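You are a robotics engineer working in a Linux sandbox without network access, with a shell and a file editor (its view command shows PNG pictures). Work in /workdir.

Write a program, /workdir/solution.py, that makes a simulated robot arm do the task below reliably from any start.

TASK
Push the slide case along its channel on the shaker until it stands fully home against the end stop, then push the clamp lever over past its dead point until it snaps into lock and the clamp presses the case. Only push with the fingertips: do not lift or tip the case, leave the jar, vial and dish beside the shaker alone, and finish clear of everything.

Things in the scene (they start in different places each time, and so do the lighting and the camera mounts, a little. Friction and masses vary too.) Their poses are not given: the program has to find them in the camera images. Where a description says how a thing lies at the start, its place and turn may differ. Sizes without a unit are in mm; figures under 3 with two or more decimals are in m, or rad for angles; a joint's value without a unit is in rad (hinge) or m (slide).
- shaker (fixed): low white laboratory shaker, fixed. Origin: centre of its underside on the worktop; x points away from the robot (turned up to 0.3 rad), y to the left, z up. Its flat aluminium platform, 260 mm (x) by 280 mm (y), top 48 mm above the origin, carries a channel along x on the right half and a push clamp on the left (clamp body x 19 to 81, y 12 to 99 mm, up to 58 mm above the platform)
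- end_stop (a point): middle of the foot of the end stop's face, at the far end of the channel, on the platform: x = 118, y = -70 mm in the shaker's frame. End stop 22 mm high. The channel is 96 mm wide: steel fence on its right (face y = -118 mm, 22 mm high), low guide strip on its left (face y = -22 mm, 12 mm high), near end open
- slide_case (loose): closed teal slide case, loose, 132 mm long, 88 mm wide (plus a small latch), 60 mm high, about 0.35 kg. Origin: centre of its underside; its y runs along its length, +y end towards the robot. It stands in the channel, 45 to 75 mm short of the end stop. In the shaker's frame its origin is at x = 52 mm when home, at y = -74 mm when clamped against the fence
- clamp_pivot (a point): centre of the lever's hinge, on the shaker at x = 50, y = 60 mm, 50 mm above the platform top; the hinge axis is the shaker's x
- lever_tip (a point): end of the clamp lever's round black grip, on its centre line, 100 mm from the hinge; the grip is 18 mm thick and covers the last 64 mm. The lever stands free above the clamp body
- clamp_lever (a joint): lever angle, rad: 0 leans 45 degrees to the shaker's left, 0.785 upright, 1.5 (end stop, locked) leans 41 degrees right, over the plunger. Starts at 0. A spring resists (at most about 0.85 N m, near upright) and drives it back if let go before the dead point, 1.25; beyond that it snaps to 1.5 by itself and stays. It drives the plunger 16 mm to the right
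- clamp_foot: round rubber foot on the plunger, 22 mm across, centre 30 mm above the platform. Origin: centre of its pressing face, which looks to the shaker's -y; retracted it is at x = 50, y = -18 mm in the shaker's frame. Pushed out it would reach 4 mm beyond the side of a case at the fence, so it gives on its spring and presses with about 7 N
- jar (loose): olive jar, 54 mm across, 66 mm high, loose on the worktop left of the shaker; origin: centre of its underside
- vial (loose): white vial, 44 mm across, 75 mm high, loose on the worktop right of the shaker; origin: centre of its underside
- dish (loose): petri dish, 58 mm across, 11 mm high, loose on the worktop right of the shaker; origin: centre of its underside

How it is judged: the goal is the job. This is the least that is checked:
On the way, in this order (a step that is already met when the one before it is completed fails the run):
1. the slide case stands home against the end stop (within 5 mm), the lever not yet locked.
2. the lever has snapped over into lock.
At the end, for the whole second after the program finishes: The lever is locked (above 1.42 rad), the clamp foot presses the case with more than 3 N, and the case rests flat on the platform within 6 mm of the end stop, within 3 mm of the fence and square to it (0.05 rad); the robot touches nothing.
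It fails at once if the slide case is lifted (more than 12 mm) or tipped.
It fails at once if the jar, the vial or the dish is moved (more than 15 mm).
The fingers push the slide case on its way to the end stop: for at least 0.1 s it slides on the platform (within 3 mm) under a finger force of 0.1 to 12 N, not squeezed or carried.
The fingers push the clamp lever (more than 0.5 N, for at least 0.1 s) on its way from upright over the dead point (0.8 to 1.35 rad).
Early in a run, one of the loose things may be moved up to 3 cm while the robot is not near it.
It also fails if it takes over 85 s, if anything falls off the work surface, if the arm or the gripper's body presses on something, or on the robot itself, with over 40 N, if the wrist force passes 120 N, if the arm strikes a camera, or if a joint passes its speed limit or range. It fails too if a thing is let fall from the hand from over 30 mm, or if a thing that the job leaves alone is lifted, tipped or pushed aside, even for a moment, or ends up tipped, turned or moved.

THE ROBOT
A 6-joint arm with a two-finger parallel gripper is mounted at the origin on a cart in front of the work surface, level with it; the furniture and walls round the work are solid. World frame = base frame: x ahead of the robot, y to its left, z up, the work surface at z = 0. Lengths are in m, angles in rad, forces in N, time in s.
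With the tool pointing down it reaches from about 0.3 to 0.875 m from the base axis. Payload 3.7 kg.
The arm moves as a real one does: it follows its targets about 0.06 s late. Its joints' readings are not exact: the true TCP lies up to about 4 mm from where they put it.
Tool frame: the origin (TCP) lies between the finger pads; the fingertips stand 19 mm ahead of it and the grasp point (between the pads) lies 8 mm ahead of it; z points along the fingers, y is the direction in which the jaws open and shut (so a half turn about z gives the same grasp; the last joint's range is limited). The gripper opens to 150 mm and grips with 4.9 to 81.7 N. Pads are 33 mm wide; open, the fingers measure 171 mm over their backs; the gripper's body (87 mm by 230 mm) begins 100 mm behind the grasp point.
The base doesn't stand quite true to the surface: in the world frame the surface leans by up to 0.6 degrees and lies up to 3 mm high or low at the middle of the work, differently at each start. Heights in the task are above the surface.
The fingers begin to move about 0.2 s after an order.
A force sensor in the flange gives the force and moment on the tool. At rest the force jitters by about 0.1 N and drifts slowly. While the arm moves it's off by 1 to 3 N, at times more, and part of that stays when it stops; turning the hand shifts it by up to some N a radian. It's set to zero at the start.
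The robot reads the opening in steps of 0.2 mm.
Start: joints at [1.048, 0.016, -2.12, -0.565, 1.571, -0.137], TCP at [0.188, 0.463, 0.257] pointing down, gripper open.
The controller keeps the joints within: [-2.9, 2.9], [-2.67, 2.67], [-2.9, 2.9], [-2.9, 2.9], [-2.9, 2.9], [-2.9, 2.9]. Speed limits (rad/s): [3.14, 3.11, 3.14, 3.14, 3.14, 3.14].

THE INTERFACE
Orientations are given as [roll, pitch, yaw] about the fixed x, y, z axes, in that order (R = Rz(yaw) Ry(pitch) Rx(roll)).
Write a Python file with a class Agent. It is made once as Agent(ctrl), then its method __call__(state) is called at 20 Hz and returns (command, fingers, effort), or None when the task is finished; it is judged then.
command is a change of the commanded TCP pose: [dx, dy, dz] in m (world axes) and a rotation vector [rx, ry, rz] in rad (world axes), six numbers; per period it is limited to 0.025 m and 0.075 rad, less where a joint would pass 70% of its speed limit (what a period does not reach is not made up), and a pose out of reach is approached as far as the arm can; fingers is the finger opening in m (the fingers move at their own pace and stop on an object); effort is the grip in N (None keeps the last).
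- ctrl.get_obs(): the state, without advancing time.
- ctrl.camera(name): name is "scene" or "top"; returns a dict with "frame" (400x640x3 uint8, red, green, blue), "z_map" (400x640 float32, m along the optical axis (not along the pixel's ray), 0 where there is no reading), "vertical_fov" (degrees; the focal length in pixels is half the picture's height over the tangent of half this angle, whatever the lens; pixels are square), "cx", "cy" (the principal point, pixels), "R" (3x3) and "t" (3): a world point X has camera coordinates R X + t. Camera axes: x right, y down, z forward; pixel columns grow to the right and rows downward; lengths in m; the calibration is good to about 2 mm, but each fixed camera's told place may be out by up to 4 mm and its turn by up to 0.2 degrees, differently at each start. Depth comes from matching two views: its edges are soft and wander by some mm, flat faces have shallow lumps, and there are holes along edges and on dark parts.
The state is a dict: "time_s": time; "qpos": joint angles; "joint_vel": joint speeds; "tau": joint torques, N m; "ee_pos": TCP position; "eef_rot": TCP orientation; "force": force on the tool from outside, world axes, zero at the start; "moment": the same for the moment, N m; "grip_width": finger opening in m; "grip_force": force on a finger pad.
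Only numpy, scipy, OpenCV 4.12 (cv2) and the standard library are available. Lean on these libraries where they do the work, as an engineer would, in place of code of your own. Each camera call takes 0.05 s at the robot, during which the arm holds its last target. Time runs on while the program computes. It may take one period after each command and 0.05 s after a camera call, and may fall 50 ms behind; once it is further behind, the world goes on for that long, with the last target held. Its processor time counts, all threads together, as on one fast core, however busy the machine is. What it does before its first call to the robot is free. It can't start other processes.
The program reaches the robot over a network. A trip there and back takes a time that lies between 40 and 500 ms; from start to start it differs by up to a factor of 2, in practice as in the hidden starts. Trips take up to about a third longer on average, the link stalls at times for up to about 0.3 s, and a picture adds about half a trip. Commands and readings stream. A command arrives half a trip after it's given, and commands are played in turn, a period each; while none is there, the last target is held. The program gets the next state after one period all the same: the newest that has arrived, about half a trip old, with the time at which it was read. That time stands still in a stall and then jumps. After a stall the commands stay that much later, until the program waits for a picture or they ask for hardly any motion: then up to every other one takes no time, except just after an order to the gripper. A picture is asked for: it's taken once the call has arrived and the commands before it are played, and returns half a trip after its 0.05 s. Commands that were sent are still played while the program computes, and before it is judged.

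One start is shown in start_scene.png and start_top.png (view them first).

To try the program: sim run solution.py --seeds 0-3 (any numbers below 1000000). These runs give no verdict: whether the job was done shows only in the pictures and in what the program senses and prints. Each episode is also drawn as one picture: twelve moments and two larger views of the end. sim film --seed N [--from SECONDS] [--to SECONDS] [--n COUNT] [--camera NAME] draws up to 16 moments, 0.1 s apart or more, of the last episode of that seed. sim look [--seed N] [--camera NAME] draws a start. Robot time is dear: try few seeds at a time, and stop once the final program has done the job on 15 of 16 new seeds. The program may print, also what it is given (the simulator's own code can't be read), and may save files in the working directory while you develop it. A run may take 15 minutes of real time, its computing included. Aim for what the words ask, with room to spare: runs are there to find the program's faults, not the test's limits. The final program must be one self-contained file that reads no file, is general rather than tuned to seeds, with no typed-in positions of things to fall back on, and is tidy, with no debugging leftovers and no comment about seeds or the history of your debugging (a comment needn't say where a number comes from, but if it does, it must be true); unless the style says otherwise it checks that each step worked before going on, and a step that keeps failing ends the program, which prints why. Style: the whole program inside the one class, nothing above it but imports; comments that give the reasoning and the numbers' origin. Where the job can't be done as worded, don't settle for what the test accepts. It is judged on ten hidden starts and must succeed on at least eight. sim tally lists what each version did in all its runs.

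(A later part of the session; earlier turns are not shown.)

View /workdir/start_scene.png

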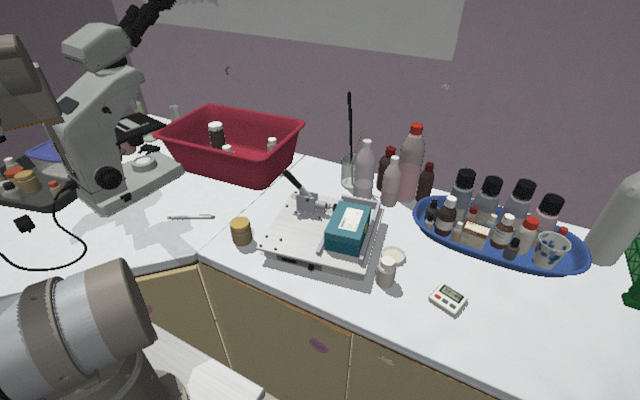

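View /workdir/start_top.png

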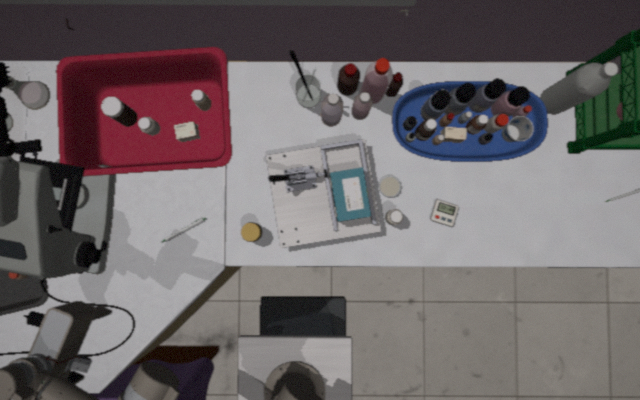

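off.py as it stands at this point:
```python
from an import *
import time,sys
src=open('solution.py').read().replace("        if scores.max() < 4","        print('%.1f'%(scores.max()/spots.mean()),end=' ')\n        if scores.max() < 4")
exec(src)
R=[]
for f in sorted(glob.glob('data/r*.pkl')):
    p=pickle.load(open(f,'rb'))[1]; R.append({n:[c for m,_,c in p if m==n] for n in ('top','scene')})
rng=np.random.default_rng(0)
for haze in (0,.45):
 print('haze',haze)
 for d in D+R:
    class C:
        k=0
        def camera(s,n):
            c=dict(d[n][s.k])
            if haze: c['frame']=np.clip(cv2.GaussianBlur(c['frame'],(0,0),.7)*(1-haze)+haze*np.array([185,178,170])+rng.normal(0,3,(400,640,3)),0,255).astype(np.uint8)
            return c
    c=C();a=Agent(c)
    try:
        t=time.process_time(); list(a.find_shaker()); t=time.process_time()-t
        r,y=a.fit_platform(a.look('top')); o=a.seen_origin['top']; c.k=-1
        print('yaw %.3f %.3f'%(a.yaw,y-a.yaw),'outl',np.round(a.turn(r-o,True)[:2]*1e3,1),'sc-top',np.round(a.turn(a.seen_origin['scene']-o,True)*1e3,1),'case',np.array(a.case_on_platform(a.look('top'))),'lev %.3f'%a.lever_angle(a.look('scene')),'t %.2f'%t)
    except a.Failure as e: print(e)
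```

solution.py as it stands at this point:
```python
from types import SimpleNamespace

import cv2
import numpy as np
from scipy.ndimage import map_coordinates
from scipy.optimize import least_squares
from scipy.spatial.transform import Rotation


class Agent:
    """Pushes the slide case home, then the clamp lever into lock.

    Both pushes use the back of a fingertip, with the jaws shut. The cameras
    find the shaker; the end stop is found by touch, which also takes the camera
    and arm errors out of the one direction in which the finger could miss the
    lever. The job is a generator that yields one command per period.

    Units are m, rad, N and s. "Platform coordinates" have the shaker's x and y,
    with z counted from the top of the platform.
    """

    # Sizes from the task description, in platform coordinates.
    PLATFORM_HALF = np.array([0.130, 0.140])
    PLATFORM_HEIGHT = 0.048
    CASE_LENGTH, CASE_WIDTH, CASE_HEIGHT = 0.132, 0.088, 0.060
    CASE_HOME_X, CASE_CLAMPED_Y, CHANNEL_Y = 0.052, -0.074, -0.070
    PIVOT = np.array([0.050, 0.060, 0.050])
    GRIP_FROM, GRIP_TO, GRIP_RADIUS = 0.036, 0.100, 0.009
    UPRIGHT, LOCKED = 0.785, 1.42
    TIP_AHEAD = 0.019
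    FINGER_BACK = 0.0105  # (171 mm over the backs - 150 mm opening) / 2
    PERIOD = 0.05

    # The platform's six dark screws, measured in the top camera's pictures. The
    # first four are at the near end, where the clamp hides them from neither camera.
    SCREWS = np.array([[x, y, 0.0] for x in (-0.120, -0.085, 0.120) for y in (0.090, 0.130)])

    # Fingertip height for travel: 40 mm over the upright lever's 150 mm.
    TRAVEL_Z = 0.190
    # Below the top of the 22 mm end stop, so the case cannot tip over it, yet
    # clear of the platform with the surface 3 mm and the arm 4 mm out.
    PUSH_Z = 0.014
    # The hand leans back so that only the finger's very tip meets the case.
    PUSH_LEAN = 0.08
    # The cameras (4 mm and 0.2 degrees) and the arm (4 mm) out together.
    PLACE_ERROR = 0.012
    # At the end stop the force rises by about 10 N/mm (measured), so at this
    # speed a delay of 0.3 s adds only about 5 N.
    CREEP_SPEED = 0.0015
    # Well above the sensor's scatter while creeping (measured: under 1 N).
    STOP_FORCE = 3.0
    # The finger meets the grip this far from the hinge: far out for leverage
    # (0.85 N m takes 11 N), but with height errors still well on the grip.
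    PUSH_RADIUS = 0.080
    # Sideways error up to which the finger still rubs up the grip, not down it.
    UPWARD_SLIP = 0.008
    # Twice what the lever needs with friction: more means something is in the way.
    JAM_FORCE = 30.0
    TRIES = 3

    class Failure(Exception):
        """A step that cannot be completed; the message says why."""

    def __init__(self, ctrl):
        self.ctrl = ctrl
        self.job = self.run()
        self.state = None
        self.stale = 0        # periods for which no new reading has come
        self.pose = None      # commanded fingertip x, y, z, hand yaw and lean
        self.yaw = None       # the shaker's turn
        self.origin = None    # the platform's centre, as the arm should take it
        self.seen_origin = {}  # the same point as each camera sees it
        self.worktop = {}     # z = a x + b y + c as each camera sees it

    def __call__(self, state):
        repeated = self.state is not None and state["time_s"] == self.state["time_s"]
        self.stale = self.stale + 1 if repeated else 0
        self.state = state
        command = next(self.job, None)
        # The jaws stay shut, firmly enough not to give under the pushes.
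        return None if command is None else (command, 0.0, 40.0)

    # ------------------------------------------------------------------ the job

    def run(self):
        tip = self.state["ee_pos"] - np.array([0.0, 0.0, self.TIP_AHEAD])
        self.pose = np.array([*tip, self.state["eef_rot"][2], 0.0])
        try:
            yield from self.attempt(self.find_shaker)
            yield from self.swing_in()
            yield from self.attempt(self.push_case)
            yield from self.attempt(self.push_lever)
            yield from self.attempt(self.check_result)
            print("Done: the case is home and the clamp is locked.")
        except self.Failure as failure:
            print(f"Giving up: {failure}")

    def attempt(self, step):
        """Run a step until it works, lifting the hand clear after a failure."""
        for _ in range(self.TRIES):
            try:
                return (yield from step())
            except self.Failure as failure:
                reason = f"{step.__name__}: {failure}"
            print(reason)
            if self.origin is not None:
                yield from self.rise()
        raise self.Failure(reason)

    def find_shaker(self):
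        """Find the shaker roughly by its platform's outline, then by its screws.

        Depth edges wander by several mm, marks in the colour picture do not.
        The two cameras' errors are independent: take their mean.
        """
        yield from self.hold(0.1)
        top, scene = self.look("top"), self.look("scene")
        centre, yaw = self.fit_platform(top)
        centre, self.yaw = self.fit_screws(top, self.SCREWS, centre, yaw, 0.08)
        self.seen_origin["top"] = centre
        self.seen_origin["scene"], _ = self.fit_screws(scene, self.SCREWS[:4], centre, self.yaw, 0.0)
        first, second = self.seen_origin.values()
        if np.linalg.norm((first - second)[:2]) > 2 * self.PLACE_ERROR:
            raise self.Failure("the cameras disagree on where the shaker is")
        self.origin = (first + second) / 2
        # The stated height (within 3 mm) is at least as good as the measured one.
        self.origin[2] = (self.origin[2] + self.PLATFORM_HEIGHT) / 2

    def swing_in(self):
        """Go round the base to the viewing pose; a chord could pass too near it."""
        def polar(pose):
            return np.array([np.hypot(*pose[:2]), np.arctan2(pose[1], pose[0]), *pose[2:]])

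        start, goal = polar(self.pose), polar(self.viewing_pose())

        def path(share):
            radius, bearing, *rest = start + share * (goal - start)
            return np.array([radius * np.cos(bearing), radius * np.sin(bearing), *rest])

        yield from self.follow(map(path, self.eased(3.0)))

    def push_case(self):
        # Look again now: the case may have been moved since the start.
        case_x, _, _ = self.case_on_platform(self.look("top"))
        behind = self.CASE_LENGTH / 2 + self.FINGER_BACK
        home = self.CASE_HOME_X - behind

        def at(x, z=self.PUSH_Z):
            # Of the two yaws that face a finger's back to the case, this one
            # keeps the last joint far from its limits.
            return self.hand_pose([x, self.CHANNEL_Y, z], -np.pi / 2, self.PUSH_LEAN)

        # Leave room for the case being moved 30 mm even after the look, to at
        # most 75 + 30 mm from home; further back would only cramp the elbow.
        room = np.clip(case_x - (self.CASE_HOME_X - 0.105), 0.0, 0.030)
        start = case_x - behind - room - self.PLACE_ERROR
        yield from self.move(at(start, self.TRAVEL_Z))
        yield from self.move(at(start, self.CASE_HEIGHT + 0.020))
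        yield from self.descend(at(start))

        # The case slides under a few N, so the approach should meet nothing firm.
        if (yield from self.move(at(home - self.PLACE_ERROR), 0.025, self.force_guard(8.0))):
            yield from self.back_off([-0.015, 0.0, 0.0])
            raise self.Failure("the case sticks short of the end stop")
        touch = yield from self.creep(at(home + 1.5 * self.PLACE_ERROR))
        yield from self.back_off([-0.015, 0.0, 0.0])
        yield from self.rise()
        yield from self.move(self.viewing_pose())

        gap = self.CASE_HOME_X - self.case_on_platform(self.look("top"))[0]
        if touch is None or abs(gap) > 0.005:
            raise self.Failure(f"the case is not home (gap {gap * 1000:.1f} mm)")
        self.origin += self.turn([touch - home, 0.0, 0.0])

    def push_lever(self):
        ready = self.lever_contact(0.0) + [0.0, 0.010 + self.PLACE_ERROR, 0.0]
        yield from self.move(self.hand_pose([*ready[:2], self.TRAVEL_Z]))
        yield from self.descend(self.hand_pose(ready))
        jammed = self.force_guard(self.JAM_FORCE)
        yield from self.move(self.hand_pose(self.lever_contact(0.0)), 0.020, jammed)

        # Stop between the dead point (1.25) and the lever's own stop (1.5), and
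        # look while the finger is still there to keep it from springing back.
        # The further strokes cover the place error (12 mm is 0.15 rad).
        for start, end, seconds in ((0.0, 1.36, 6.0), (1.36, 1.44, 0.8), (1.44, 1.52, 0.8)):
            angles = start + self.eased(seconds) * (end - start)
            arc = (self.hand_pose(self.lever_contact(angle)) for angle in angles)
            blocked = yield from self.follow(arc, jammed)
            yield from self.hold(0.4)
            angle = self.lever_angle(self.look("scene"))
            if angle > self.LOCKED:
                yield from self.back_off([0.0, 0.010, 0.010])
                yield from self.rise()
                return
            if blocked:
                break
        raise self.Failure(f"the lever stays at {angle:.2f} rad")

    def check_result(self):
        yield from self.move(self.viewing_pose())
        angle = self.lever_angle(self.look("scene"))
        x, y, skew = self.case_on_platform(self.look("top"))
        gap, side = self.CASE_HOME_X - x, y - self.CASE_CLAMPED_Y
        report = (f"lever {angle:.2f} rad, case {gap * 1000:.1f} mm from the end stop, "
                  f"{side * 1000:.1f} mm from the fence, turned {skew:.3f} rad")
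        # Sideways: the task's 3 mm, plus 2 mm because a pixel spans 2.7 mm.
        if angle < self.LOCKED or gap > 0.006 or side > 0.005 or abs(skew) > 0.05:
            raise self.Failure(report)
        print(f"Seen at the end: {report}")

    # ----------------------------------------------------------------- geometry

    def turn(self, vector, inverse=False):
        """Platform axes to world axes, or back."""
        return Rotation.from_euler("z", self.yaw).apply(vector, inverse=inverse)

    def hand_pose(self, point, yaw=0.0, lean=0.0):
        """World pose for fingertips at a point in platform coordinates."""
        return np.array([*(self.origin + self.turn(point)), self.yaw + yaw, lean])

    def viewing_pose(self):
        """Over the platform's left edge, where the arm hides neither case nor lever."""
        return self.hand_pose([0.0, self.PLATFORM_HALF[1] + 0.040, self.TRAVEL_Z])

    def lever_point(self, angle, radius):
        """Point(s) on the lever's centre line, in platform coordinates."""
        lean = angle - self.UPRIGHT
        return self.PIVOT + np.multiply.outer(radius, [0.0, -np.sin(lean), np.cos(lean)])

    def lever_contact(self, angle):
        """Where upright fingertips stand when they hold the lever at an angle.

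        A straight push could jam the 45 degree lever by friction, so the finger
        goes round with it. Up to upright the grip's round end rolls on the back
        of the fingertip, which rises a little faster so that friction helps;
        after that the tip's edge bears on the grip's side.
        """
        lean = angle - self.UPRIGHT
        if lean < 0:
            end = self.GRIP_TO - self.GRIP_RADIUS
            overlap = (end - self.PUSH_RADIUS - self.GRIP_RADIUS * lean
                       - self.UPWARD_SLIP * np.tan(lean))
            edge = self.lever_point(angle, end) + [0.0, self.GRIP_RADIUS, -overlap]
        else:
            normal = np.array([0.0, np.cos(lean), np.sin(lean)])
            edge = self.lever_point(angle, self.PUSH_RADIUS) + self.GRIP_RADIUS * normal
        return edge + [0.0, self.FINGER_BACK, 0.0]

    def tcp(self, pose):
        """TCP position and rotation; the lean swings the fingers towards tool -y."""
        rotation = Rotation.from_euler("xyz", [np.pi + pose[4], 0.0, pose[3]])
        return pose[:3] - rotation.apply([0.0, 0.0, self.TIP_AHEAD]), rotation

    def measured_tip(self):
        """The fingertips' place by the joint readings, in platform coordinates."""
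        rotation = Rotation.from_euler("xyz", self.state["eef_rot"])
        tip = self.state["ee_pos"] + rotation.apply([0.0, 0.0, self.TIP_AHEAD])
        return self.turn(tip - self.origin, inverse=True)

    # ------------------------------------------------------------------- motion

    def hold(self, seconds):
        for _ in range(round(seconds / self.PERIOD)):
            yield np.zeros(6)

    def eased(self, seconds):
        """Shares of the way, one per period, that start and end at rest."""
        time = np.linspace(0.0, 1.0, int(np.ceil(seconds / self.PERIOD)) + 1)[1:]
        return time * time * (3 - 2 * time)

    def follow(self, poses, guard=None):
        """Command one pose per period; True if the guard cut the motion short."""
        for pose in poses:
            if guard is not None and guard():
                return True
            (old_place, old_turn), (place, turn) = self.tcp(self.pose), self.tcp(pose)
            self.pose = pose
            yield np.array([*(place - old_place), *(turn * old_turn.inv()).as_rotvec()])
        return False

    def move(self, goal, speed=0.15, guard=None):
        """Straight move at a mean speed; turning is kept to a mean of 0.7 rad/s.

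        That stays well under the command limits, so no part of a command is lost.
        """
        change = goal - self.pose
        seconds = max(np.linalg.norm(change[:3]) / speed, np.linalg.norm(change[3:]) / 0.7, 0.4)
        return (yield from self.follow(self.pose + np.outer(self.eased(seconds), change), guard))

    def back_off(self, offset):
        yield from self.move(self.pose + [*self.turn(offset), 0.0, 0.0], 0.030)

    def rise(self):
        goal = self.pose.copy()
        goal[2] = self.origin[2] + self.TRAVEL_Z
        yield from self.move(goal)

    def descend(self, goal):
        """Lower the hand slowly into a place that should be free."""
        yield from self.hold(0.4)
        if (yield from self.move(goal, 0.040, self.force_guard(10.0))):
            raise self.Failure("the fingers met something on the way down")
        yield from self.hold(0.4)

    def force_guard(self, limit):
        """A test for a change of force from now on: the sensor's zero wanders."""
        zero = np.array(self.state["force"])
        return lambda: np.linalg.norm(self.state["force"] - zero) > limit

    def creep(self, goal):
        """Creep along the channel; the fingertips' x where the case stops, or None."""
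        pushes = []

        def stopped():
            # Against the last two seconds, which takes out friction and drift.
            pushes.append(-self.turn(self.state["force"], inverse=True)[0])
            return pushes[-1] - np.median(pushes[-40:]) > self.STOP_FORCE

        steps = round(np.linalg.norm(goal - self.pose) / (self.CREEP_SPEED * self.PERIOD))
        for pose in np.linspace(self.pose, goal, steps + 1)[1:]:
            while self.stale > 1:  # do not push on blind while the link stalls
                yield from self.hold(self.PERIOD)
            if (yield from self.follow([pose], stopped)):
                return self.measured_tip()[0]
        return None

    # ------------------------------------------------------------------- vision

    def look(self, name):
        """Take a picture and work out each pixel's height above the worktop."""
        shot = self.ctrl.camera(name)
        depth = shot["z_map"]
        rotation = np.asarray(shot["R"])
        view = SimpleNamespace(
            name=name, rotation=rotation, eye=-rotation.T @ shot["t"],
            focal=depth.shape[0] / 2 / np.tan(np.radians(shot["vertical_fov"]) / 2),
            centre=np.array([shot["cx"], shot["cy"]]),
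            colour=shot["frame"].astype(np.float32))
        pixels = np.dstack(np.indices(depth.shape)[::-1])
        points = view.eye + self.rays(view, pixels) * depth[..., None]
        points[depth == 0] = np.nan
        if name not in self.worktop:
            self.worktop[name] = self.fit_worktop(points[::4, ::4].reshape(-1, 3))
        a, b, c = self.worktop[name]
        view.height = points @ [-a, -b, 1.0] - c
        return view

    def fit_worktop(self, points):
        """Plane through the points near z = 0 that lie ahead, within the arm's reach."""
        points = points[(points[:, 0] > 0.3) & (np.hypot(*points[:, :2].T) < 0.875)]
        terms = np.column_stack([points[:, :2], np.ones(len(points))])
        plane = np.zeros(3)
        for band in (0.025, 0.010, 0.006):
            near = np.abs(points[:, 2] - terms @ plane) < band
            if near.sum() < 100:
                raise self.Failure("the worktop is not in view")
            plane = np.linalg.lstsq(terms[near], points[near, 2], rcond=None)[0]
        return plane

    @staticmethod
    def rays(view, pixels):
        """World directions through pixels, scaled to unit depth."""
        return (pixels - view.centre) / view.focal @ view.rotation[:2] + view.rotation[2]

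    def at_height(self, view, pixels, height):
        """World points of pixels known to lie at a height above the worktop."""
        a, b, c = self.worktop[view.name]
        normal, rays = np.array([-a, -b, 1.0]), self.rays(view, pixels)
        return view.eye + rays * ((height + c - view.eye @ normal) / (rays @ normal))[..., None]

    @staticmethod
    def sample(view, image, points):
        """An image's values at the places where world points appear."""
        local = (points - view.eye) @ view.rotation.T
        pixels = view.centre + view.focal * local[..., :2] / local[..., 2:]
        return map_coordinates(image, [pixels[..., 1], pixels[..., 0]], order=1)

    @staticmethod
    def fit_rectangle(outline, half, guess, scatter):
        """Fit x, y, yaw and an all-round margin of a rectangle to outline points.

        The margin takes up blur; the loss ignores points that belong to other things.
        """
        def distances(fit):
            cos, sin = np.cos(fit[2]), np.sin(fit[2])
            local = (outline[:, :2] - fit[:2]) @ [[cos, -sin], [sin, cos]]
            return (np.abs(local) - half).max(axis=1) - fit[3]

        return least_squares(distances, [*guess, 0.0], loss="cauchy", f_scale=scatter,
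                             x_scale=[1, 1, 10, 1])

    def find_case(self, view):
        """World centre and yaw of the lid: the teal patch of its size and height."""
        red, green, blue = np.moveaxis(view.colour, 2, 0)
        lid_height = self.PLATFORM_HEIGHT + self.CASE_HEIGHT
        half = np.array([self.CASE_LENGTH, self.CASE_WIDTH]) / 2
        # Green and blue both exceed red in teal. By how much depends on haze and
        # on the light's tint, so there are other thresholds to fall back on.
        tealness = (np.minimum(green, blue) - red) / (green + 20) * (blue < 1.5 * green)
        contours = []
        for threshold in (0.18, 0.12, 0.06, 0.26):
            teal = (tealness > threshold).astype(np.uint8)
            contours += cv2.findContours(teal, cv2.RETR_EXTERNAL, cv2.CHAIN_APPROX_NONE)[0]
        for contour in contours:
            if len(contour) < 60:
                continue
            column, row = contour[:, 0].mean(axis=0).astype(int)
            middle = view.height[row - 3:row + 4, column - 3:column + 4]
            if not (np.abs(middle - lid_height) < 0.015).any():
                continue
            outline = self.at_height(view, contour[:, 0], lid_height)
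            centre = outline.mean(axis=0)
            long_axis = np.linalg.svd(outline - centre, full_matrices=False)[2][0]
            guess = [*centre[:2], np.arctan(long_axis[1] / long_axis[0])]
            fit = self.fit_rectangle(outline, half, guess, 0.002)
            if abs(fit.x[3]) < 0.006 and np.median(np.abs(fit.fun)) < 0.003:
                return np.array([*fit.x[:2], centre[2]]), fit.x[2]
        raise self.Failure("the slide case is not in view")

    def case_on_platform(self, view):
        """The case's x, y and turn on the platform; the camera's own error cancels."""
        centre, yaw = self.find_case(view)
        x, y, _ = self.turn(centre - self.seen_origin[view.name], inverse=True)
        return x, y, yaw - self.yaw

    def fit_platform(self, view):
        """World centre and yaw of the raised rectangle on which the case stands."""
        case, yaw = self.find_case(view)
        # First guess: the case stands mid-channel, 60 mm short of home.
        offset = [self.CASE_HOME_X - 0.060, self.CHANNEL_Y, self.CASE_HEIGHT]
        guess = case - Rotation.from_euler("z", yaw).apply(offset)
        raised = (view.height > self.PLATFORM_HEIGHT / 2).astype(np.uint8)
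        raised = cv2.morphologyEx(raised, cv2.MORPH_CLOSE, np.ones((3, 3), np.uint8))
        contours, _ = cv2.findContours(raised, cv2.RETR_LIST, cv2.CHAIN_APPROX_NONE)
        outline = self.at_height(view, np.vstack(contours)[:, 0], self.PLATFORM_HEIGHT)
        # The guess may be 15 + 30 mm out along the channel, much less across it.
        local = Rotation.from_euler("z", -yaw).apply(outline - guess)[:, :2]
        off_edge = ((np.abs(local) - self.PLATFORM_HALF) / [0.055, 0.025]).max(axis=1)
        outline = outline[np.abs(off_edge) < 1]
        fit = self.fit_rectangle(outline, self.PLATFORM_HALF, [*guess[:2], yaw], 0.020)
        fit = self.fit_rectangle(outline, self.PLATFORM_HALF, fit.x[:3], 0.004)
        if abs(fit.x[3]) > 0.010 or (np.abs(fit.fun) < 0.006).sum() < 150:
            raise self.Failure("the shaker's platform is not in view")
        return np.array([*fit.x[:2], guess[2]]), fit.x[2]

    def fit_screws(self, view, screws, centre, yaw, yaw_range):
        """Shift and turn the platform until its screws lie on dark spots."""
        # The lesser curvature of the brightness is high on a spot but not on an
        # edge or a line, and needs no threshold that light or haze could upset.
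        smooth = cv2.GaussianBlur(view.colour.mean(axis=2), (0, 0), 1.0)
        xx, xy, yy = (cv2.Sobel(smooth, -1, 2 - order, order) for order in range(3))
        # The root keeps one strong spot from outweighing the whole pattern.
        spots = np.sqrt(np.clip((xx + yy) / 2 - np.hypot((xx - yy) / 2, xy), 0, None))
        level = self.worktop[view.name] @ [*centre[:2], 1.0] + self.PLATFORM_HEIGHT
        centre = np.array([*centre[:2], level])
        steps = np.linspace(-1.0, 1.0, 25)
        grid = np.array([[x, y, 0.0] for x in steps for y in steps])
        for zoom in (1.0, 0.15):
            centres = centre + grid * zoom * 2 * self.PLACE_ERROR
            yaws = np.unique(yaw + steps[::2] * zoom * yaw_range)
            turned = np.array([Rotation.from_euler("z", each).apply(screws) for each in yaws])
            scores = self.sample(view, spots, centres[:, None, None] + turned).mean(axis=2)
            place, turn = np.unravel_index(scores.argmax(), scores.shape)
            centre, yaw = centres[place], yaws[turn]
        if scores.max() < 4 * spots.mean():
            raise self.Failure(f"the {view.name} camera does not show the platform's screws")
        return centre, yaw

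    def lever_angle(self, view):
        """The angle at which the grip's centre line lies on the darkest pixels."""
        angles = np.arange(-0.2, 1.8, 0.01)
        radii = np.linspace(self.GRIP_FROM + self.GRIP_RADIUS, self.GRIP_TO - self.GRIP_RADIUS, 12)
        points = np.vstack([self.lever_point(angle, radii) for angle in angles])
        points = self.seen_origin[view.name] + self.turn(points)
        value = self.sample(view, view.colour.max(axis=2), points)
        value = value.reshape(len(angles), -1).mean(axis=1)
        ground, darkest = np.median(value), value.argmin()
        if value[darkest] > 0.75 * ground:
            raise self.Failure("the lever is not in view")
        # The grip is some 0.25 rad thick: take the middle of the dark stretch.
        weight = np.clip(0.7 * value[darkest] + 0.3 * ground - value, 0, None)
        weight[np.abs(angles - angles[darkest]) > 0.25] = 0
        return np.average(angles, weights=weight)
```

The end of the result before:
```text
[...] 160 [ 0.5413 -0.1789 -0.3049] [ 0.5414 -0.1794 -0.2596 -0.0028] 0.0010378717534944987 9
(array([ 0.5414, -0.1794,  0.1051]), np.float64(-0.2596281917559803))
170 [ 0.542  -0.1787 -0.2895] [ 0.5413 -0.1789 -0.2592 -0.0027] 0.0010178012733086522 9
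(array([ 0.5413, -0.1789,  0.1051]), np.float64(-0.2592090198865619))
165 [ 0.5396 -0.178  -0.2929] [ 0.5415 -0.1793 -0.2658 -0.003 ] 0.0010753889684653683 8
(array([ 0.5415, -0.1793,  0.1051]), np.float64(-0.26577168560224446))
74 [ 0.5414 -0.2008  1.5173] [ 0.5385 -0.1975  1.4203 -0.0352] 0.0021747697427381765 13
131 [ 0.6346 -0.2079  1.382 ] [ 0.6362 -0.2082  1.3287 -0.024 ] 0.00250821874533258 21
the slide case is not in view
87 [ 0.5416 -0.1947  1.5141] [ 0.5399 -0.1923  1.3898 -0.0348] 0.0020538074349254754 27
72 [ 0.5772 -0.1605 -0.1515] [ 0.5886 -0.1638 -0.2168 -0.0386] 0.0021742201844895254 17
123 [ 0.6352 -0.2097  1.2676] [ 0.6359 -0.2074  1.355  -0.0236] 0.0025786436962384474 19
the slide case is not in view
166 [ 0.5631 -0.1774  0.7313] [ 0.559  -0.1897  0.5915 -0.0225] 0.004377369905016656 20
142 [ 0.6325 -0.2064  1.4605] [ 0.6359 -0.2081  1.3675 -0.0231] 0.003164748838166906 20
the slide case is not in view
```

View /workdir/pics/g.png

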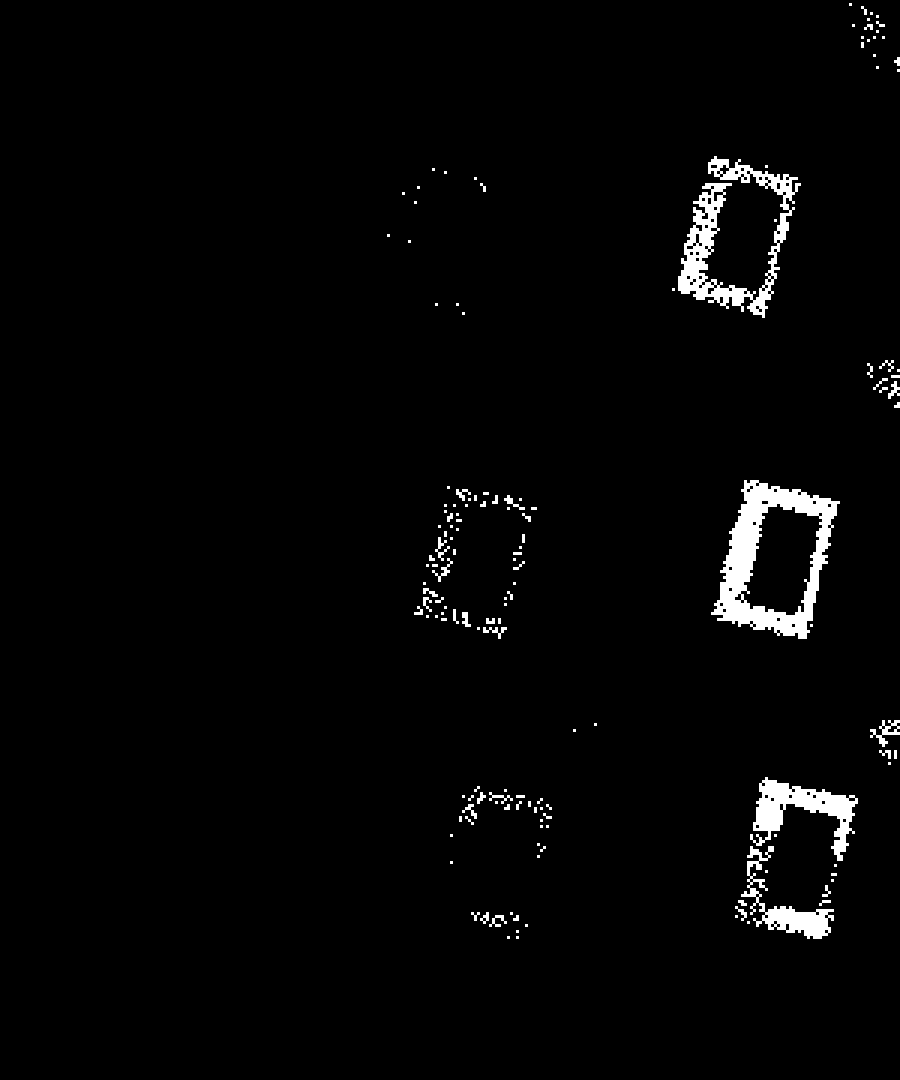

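```bash
cd /workdir; python3 - <<'E'
s=open('solution.py').read()
def r(a,b):
    global s
    assert s.count(a)==1,a
    s=s.replace(a,b)
r('''        red, green, blue = np.moveaxis(view.colour, 2, 0)
''','''        # The white worktop shows the light's tint, which is divided out.
        tint = np.median(view.colour[::4, ::4][np.abs(view.height[::4, ::4]) < 0.005], axis=0)
        red, green, blue = cv2.split(cv2.blur(view.colour, (3, 3)) * (tint.mean() / tint))
''')
r("on the light's tint, so there","on shadow, so there")
open('solution.py','w').write(s)
E
python3 off.py
```

```text
haze 0
27.2 38.8 yaw 0.263 0.011 outl [ 1.6 -0.4] sc-top [ 2.8 -6.   0.1] case [-0.0129 -0.0698  0.0006] lev -0.016 t 0.12
29.1 40.1 yaw 0.048 0.002 outl [0.1 2.6] sc-top [  0.5   3.7 -10.6] case [-0.0201 -0.0683 -0.0113] lev -0.030 t 0.10
29.0 38.2 yaw -0.249 0.009 outl [1.2 2.4] sc-top [-4.6  1.8  0.6] case [-0.005  -0.0702 -0.0142] lev 0.005 t 0.08
31.2 35.9 yaw -0.288 0.003 outl [-2.   2.6] sc-top [-4.  -3.6  1.4] case [-0.001  -0.0692  0.0049] lev -0.008 t 0.12
29.1 37.4 yaw -0.255 0.002 outl [-1.1 -1.5] sc-top [-1.2 -3.3  1.4] case [-0.0051 -0.0704 -0.0103] lev -0.031 t 0.09
27.9 43.5 yaw -0.131 0.009 outl [-0.4  0.9] sc-top [ 4.2  3.2 -1.3] case [-0.0216 -0.069  -0.0146] lev -0.005 t 0.12
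28.9 36.8 yaw -0.271 -0.002 outl [-1.   1.5] sc-top [ 2.8  4.9 -7.5] case [ 0.005  -0.068   0.0092] lev -0.011 t 0.11
31.6 37.1 yaw -0.224 0.023 outl [ 1.6 -0.6] sc-top [ 3.4 -0.4  8.5] case [-0.0125 -0.0699 -0.0065] lev -0.031 t 0.11
31.2 36.2 yaw -0.290 0.003 outl [-2.3  2.5] sc-top [-4.  -3.6  1.6] case [ 0.0495 -0.0746 -0.0019] lev 1.534 t 0.09
27.3 38.9 yaw 0.262 0.004 outl [1.3 0.3] sc-top [ 2.8 -6.   0.1] case [ 0.0525 -0.0726  0.0077] lev 1.513 t 0.09
27.3 38.9 yaw 0.262 0.004 outl [1.3 0.3] sc-top [ 2.8 -6.   0.1] case [ 0.0524 -0.0725  0.0074] lev 1.512 t 0.11
29.3 39.9 yaw 0.049 0.004 outl [0.1 2.3] sc-top [  0.2   4.  -10.9] case [ 0.0496 -0.0709 -0.0004] lev 1.497 t 0.11
28.9 37.9 yaw -0.251 0.001 outl [-1.6  1.3] sc-top [-0.9 -2.   1.2] case [ 0.0496 -0.0728 -0.0047] lev 1.503 t 0.09
29.2 37.9 yaw -0.246 -0.004 outl [0.8 2.6] sc-top [-4.7  2.3  0.6] case [ 0.0507 -0.0743 -0.0024] lev 1.525 t 0.08
haze 0.45
19.2 27.8 yaw 0.267 0.007 outl [1.2 0.3] sc-top [ 2.8 -4.9  0.1] case [-0.0136 -0.0692  0.0023] lev -0.011 t 0.12
20.6 27.7 yaw 0.050 -0.000 outl [-0.5  2.6] sc-top [ -0.1   3.7 -10.6] case [-0.0209 -0.0679 -0.0054] lev -0.028 t 0.12
20.8 25.0 yaw -0.249 0.009 outl [1.2 2.4] sc-top [-4.6  1.8  0.6] case [-0.0047 -0.0699 -0.0161] lev 0.007 t 0.12
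21.8 23.2 yaw -0.286 0.001 outl [-2.   2.6] sc-top [-3.8 -3.5  1.4] case [-0.0009 -0.069   0.006 ] lev -0.004 t 0.11
21.2 23.8 yaw -0.257 0.004 outl [-0.7 -1.7] sc-top [-0.9 -3.4  1.4] case [-0.0045 -0.071  -0.0195] lev -0.030 t 0.11
20.0 30.8 yaw -0.131 0.009 outl [-0.4  0.9] sc-top [ 4.2  3.2 -1.3] case [-0.0214 -0.0693 -0.0094] lev -0.005 t 0.11
19.6 24.5 yaw -0.273 -0.000 outl [-0.7  1.3] sc-top [ 3.3  4.1 -7.5] case [ 0.006  -0.0682  0.0178] lev -0.020 t 0.11
21.6 26.0 yaw -0.225 0.025 outl [ 1.6 -0.6] sc-top [ 3.1 -0.7  8.5] case [-0.012  -0.07   -0.0041] lev -0.033 t 0.12
21.5 22.6 yaw -0.288 0.001 outl [-2.6  2.5] sc-top [-4.  -3.6  1.6] case [ 0.0497 -0.0744 -0.0078] lev 1.536 t 0.12
19.3 27.9 yaw 0.267 -0.001 outl [1.1 0.6] sc-top [ 3.  -5.3  0.1] case [ 0.0522 -0.0726 -0.0005] lev 1.521 t 0.11
19.5 27.6 yaw 0.262 0.004 outl [1.3 0.3] sc-top [ 2.8 -6.   0.1] case [ 0.0526 -0.0728  0.0032] lev 1.512 t 0.11
20.8 27.8 yaw 0.049 0.004 outl [-0.2  2.3] sc-top [ -0.1   4.  -10.9] case [ 0.0494 -0.071  -0.0002] lev 1.495 t 0.12
20.3 24.7 yaw -0.251 0.001 outl [-1.5  1.1] sc-top [-0.9 -2.3  1.2] case [ 0.0498 -0.0733 -0.0032] lev 1.502 t 0.11
21.2 24.8 yaw -0.246 -0.004 outl [0.8 2.6] sc-top [-4.3  2.1  0.6] case [ 0.0516 -0.0748  0.0009] lev 1.524 t 0.12
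```

```bash
cd /workdir; for s in 100 104 200-203; do sim run solution.py --seeds $s; done; sim film --seed 200 --from 30 --to 41 --n 12
```

```text
seed 100: ran (39.78 s)
  peaks (forces smoothed over 0.04 s; joint_speed as a share of its limit): {'wrist_N': 11.59, 'joint_speed': 0.35}
  printed:
    Seen at the end: lever 1.50 rad, case 2.7 mm from the end stop, 2.0 mm from the fence, turned -0.003 rad
    Done: the case is home and the clamp is locked.
seed 100 drawn, picture: /workdir/pics/film_24_100.png
1 run
seed 104: ran (43.37 s)
  peaks (forces smoothed over 0.04 s; joint_speed as a share of its limit): {'wrist_N': 10.65, 'joint_speed': 0.34}
  printed:
    Seen at the end: lever 1.53 rad, case 1.0 mm from the end stop, 0.1 mm from the fence, turned -0.000 rad
    Done: the case is home and the clamp is locked.
seed 104 drawn, picture: /workdir/pics/film_25_104.png
1 run
seed 200: ran (42.78 s)
  peaks (forces smoothed over 0.04 s; joint_speed as a share of its limit): {'wrist_N': 10.71, 'joint_speed': 0.36}
  printed:
    Seen at the end: lever 1.49 rad, case 1.7 mm from the end stop, 1.7 mm from the fence, turned -0.000 rad
    Done: the case is home and the clamp is locked.
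seed 201: ran (41.42 s, 0.06 s of it while the program computed)
  peaks (forces smoothed over 0.04 s; joint_speed as a share of its limit): {'wrist_N': 10.47, 'joint_speed': 0.38}
  printed:
    Seen at the end: lever 1.51 rad, case 1.3 mm from the end stop, 1.1 mm from the fence, turned 0.005 rad
    Done: the case is home and the clamp is locked.
seed 202: ran (41.99 s)
  peaks (forces smoothed over 0.04 s; joint_speed as a share of its limit): {'wrist_N': 11.52, 'joint_speed': 0.3}
  printed:
    Seen at the end: lever 1.53 rad, case 2.8 mm from the end stop, 1.0 mm from the fence, turned -0.003 rad
    Done: the case is home and the clamp is locked.
seed 203: ran (40.42 s)
  peaks (forces smoothed over 0.04 s; joint_speed as a share of its limit): {'wrist_N': 10.76, 'joint_speed': 0.39}
  printed:
    Seen at the end: lever 1.49 rad, case 1.5 mm from the end stop, 2.6 mm from the fence, turned -0.001 rad
    Done: the case is home and the clamp is locked.
seed 200 drawn, picture: /workdir/pics/film_29_200.png
seed 201 drawn, picture: /workdir/pics/film_29_201.png
seed 202 drawn, picture: /workdir/pics/film_29_202.png
seed 203 drawn, picture: /workdir/pics/film_29_203.png
4 run
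picture: /workdir/pics/part_1_200.png
```

View /workdir/pics/part_1_200.png

View /workdir/pics/film_29_203.png

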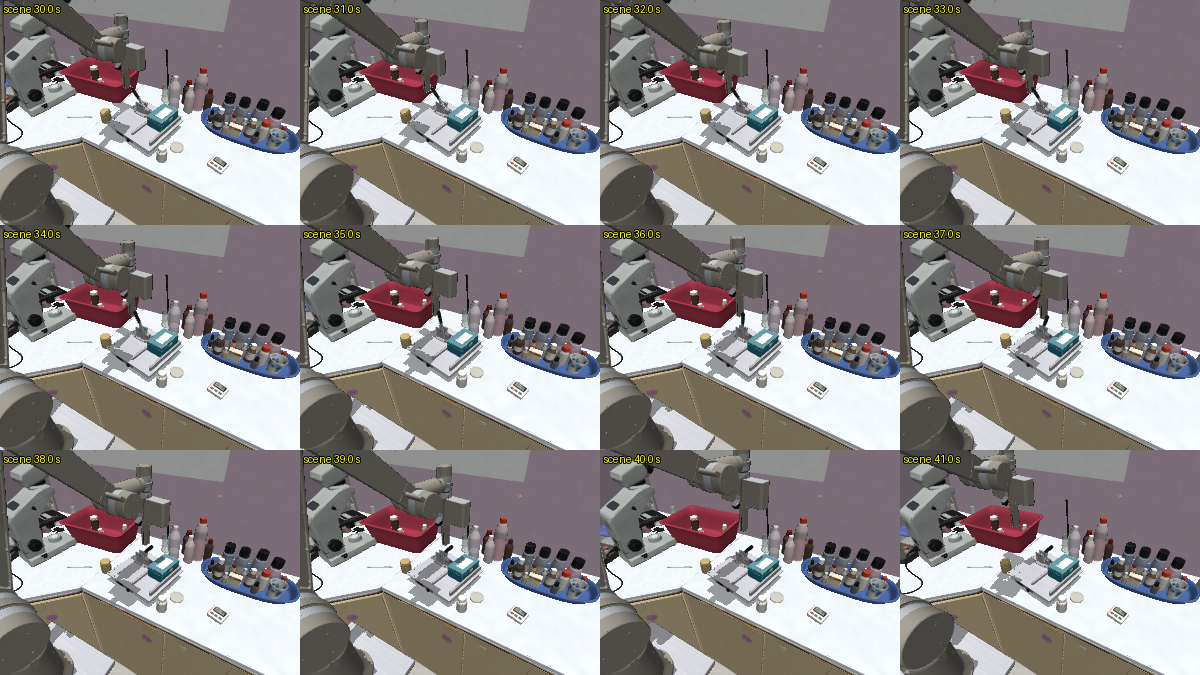

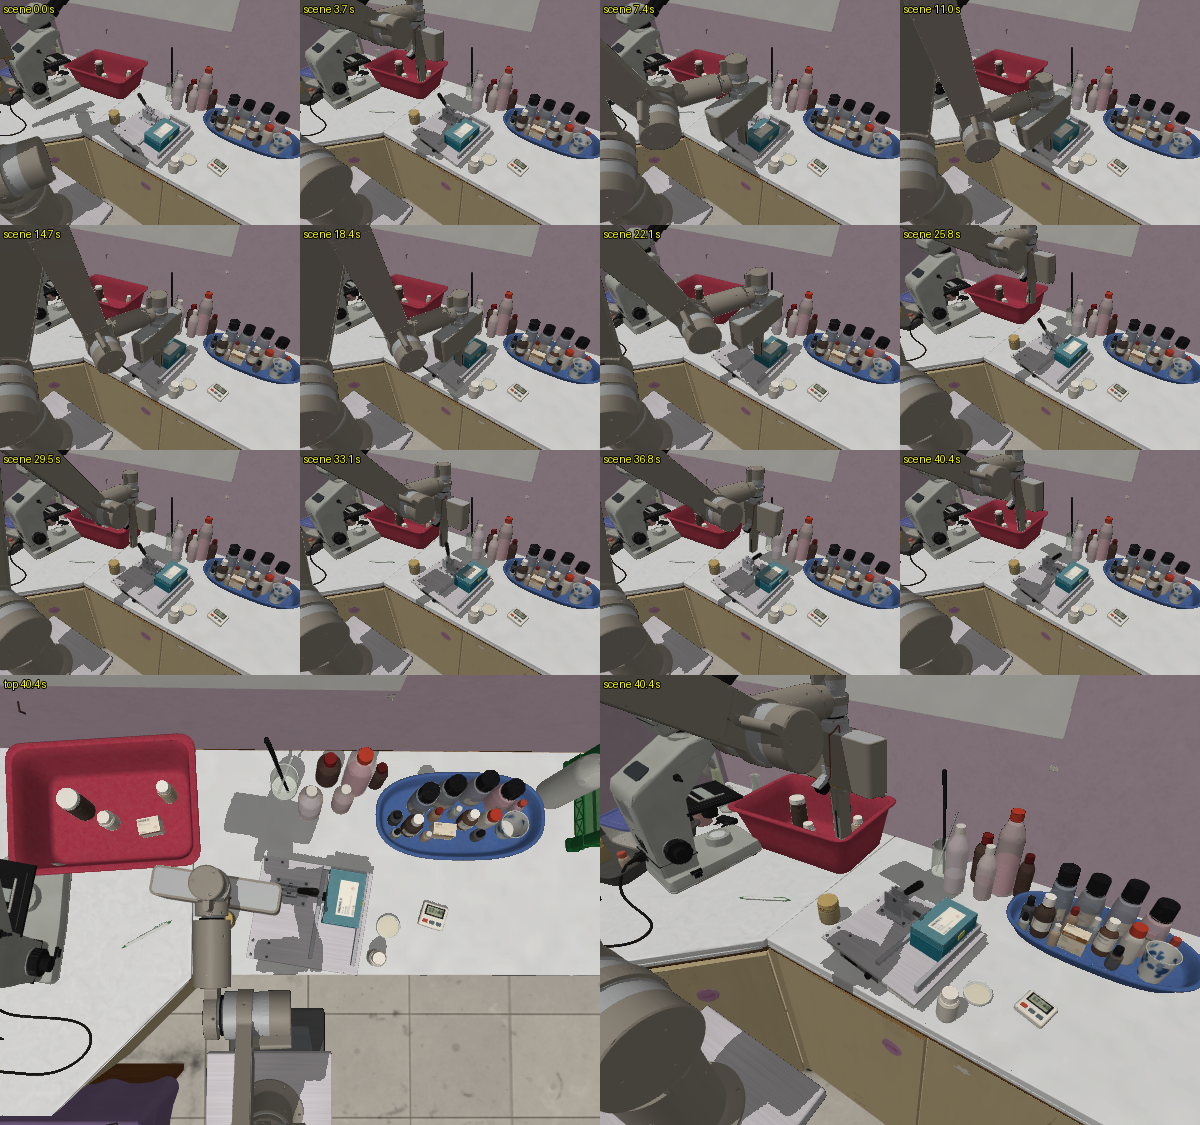

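```bash
cd /workdir; for s in 204-207 208-211 212-215; do sim run solution.py --seeds $s | grep -v drawn | tee last.txt; grep -q "Giving up" last.txt && break; done; sim tally; python3 -c "
import cv2,glob,numpy as np
I=[cv2.resize(cv2.imread(sorted(glob.glob('pics/film_*_%d.png'%s))[-1])[810:1000,200:420],None,fx=2,fy=2,interpolation=cv2.INTER_CUBIC) for s in range(200,216)]
cv2.imwrite('pics/g.png',np.vstack([np.hstack(I[i:i+4]) for i in range(0,16,4)]))"
```

View /workdir/pics/g.png

```text
seed 204: ran (39.2 s)
  peaks (forces smoothed over 0.04 s; joint_speed as a share of its limit): {'wrist_N': 10.94, 'joint_speed': 0.34}
  printed:
    Seen at the end: lever 1.54 rad, case 2.3 mm from the end stop, -0.0 mm from the fence, turned -0.002 rad
    Done: the case is home and the clamp is locked.
seed 205: ran (42.28 s)
  peaks (forces smoothed over 0.04 s; joint_speed as a share of its limit): {'wrist_N': 10.94, 'joint_speed': 0.38}
  printed:
    Seen at the end: lever 1.51 rad, case 0.9 mm from the end stop, 1.0 mm from the fence, turned 0.003 rad
    Done: the case is home and the clamp is locked.
seed 206: ran (40.73 s)
  peaks (forces smoothed over 0.04 s; joint_speed as a share of its limit): {'wrist_N': 11.14, 'joint_speed': 0.37}
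  printed:
    Seen at the end: lever 1.51 rad, case 1.2 mm from the end stop, 1.6 mm from the fence, turned 0.007 rad
    Done: the case is home and the clamp is locked.
seed 207: ran (42.18 s)
  peaks (forces smoothed over 0.04 s; joint_speed as a share of its limit): {'wrist_N': 10.73, 'joint_speed': 0.35}
  printed:
    Seen at the end: lever 1.52 rad, case 0.6 mm from the end stop, 1.9 mm from the fence, turned -0.001 rad
    Done: the case is home and the clamp is locked.
4 run
seed 208: ran (40.35 s)
  peaks (forces smoothed over 0.04 s; joint_speed as a share of its limit): {'wrist_N': 11.3, 'joint_speed': 0.34}
  printed:
    Seen at the end: lever 1.53 rad, case 1.1 mm from the end stop, -0.3 mm from the fence, turned -0.007 rad
    Done: the case is home and the clamp is locked.
seed 209: ran (44.63 s)
  peaks (forces smoothed over 0.04 s; joint_speed as a share of its limit): {'wrist_N': 11.63, 'joint_speed': 0.41}
  printed:
    Seen at the end: lever 1.50 rad, case 1.3 mm from the end stop, 1.4 mm from the fence, turned -0.003 rad
    Done: the case is home and the clamp is locked.
seed 210: ran (42.63 s)
  peaks (forces smoothed over 0.04 s; joint_speed as a share of its limit): {'wrist_N': 11.47, 'joint_speed': 0.36}
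  printed:
    Seen at the end: lever 1.51 rad, case 2.6 mm from the end stop, 2.2 mm from the fence, turned -0.005 rad
    Done: the case is home and the clamp is locked.
seed 211: ran (43.0 s)
  peaks (forces smoothed over 0.04 s; joint_speed as a share of its limit): {'wrist_N': 11.24, 'joint_speed': 0.33}
  printed:
    Seen at the end: lever 1.51 rad, case 1.7 mm from the end stop, 1.4 mm from the fence, turned -0.006 rad
    Done: the case is home and the clamp is locked.
4 run
seed 212: ran (41.73 s)
  peaks (forces smoothed over 0.04 s; joint_speed as a share of its limit): {'wrist_N': 11.02, 'joint_speed': 0.37}
  printed:
    Seen at the end: lever 1.51 rad, case 2.3 mm from the end stop, 2.8 mm from the fence, turned -0.007 rad
    Done: the case is home and the clamp is locked.
seed 213: ran (39.8 s)
  peaks (forces smoothed over 0.04 s; joint_speed as a share of its limit): {'wrist_N': 11.06, 'joint_speed': 0.35}
  printed:
    Seen at the end: lever 1.51 rad, case 3.0 mm from the end stop, 1.4 mm from the fence, turned -0.010 rad
    Done: the case is home and the clamp is locked.
seed 214: ran (43.5 s)
  peaks (forces smoothed over 0.04 s; joint_speed as a share of its limit): {'wrist_N': 12.63, 'joint_speed': 0.34}
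  printed:
    Seen at the end: lever 1.51 rad, case 0.3 mm from the end stop, 2.5 mm from the fence, turned 0.003 rad
    Done: the case is home and the clamp is locked.
seed 215: ran (39.48 s)
  peaks (forces smoothed over 0.04 s; joint_speed as a share of its limit): {'wrist_N': 10.46, 'joint_speed': 0.28}
  printed:
    Seen at the end: lever 1.52 rad, case 1.7 mm from the end stop, 1.3 mm from the fence, turned -0.003 rad
    Done: the case is home and the clamp is locked.
4 run
version 1, grab.py: 6 runs, on seeds 0-5; peak wrist force 0 N, highest fall 0 mm, largest shift of a thing to be left alone 0 mm
version 2, grab2.py: 1 runs, on seeds 0; peak wrist force 1 N, highest fall 0 mm, largest shift of a thing to be left alone 0 mm
version 3, dbg.py: 2 runs, on seeds 0-1; peak wrist force 19 N, highest fall 0 mm, largest shift of a thing to be left alone 0 mm
version 4, dbg.py: 4 runs, on seeds 1-4; peak wrist force 13 N, highest fall 0 mm, largest shift of a thing to be left alone 0 mm
version 5, solution.py: 8 runs, on seeds 100-107; peak wrist force 12 N, highest fall 0 mm, largest shift of a thing to be left alone 0 mm
version 6, grab.py: 2 runs, on seeds 100,104; peak wrist force 0 N, highest fall 0 mm, largest shift of a thing to be left alone 0 mm
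version 7, solution.py as it stands: 18 runs, on seeds 100,104,200-215; peak wrist force 13 N, highest fall 0 mm, largest shift of a thing to be left alone 0 mm
```

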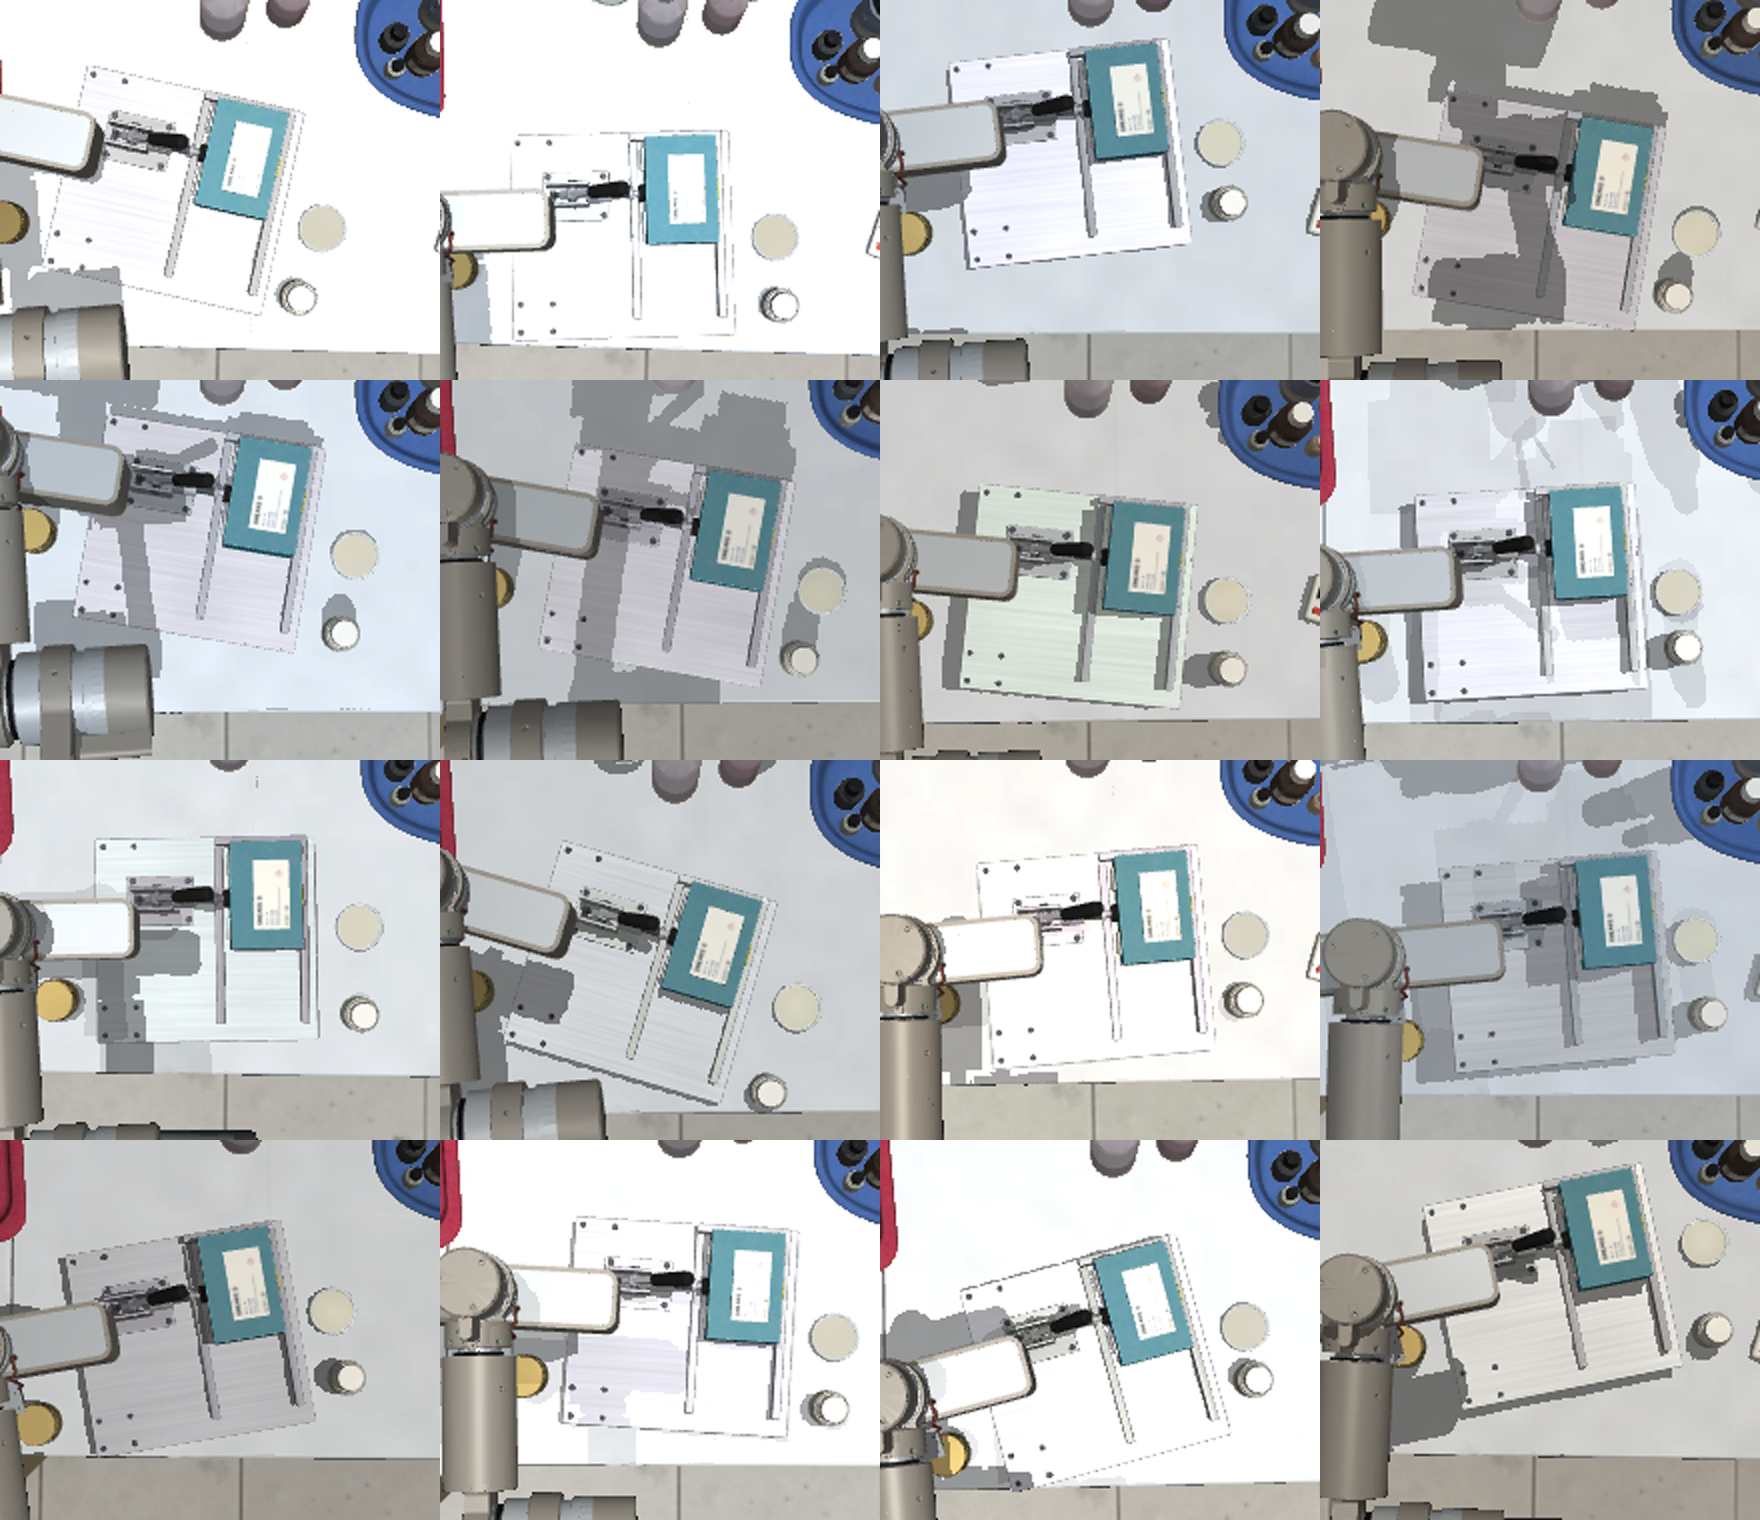

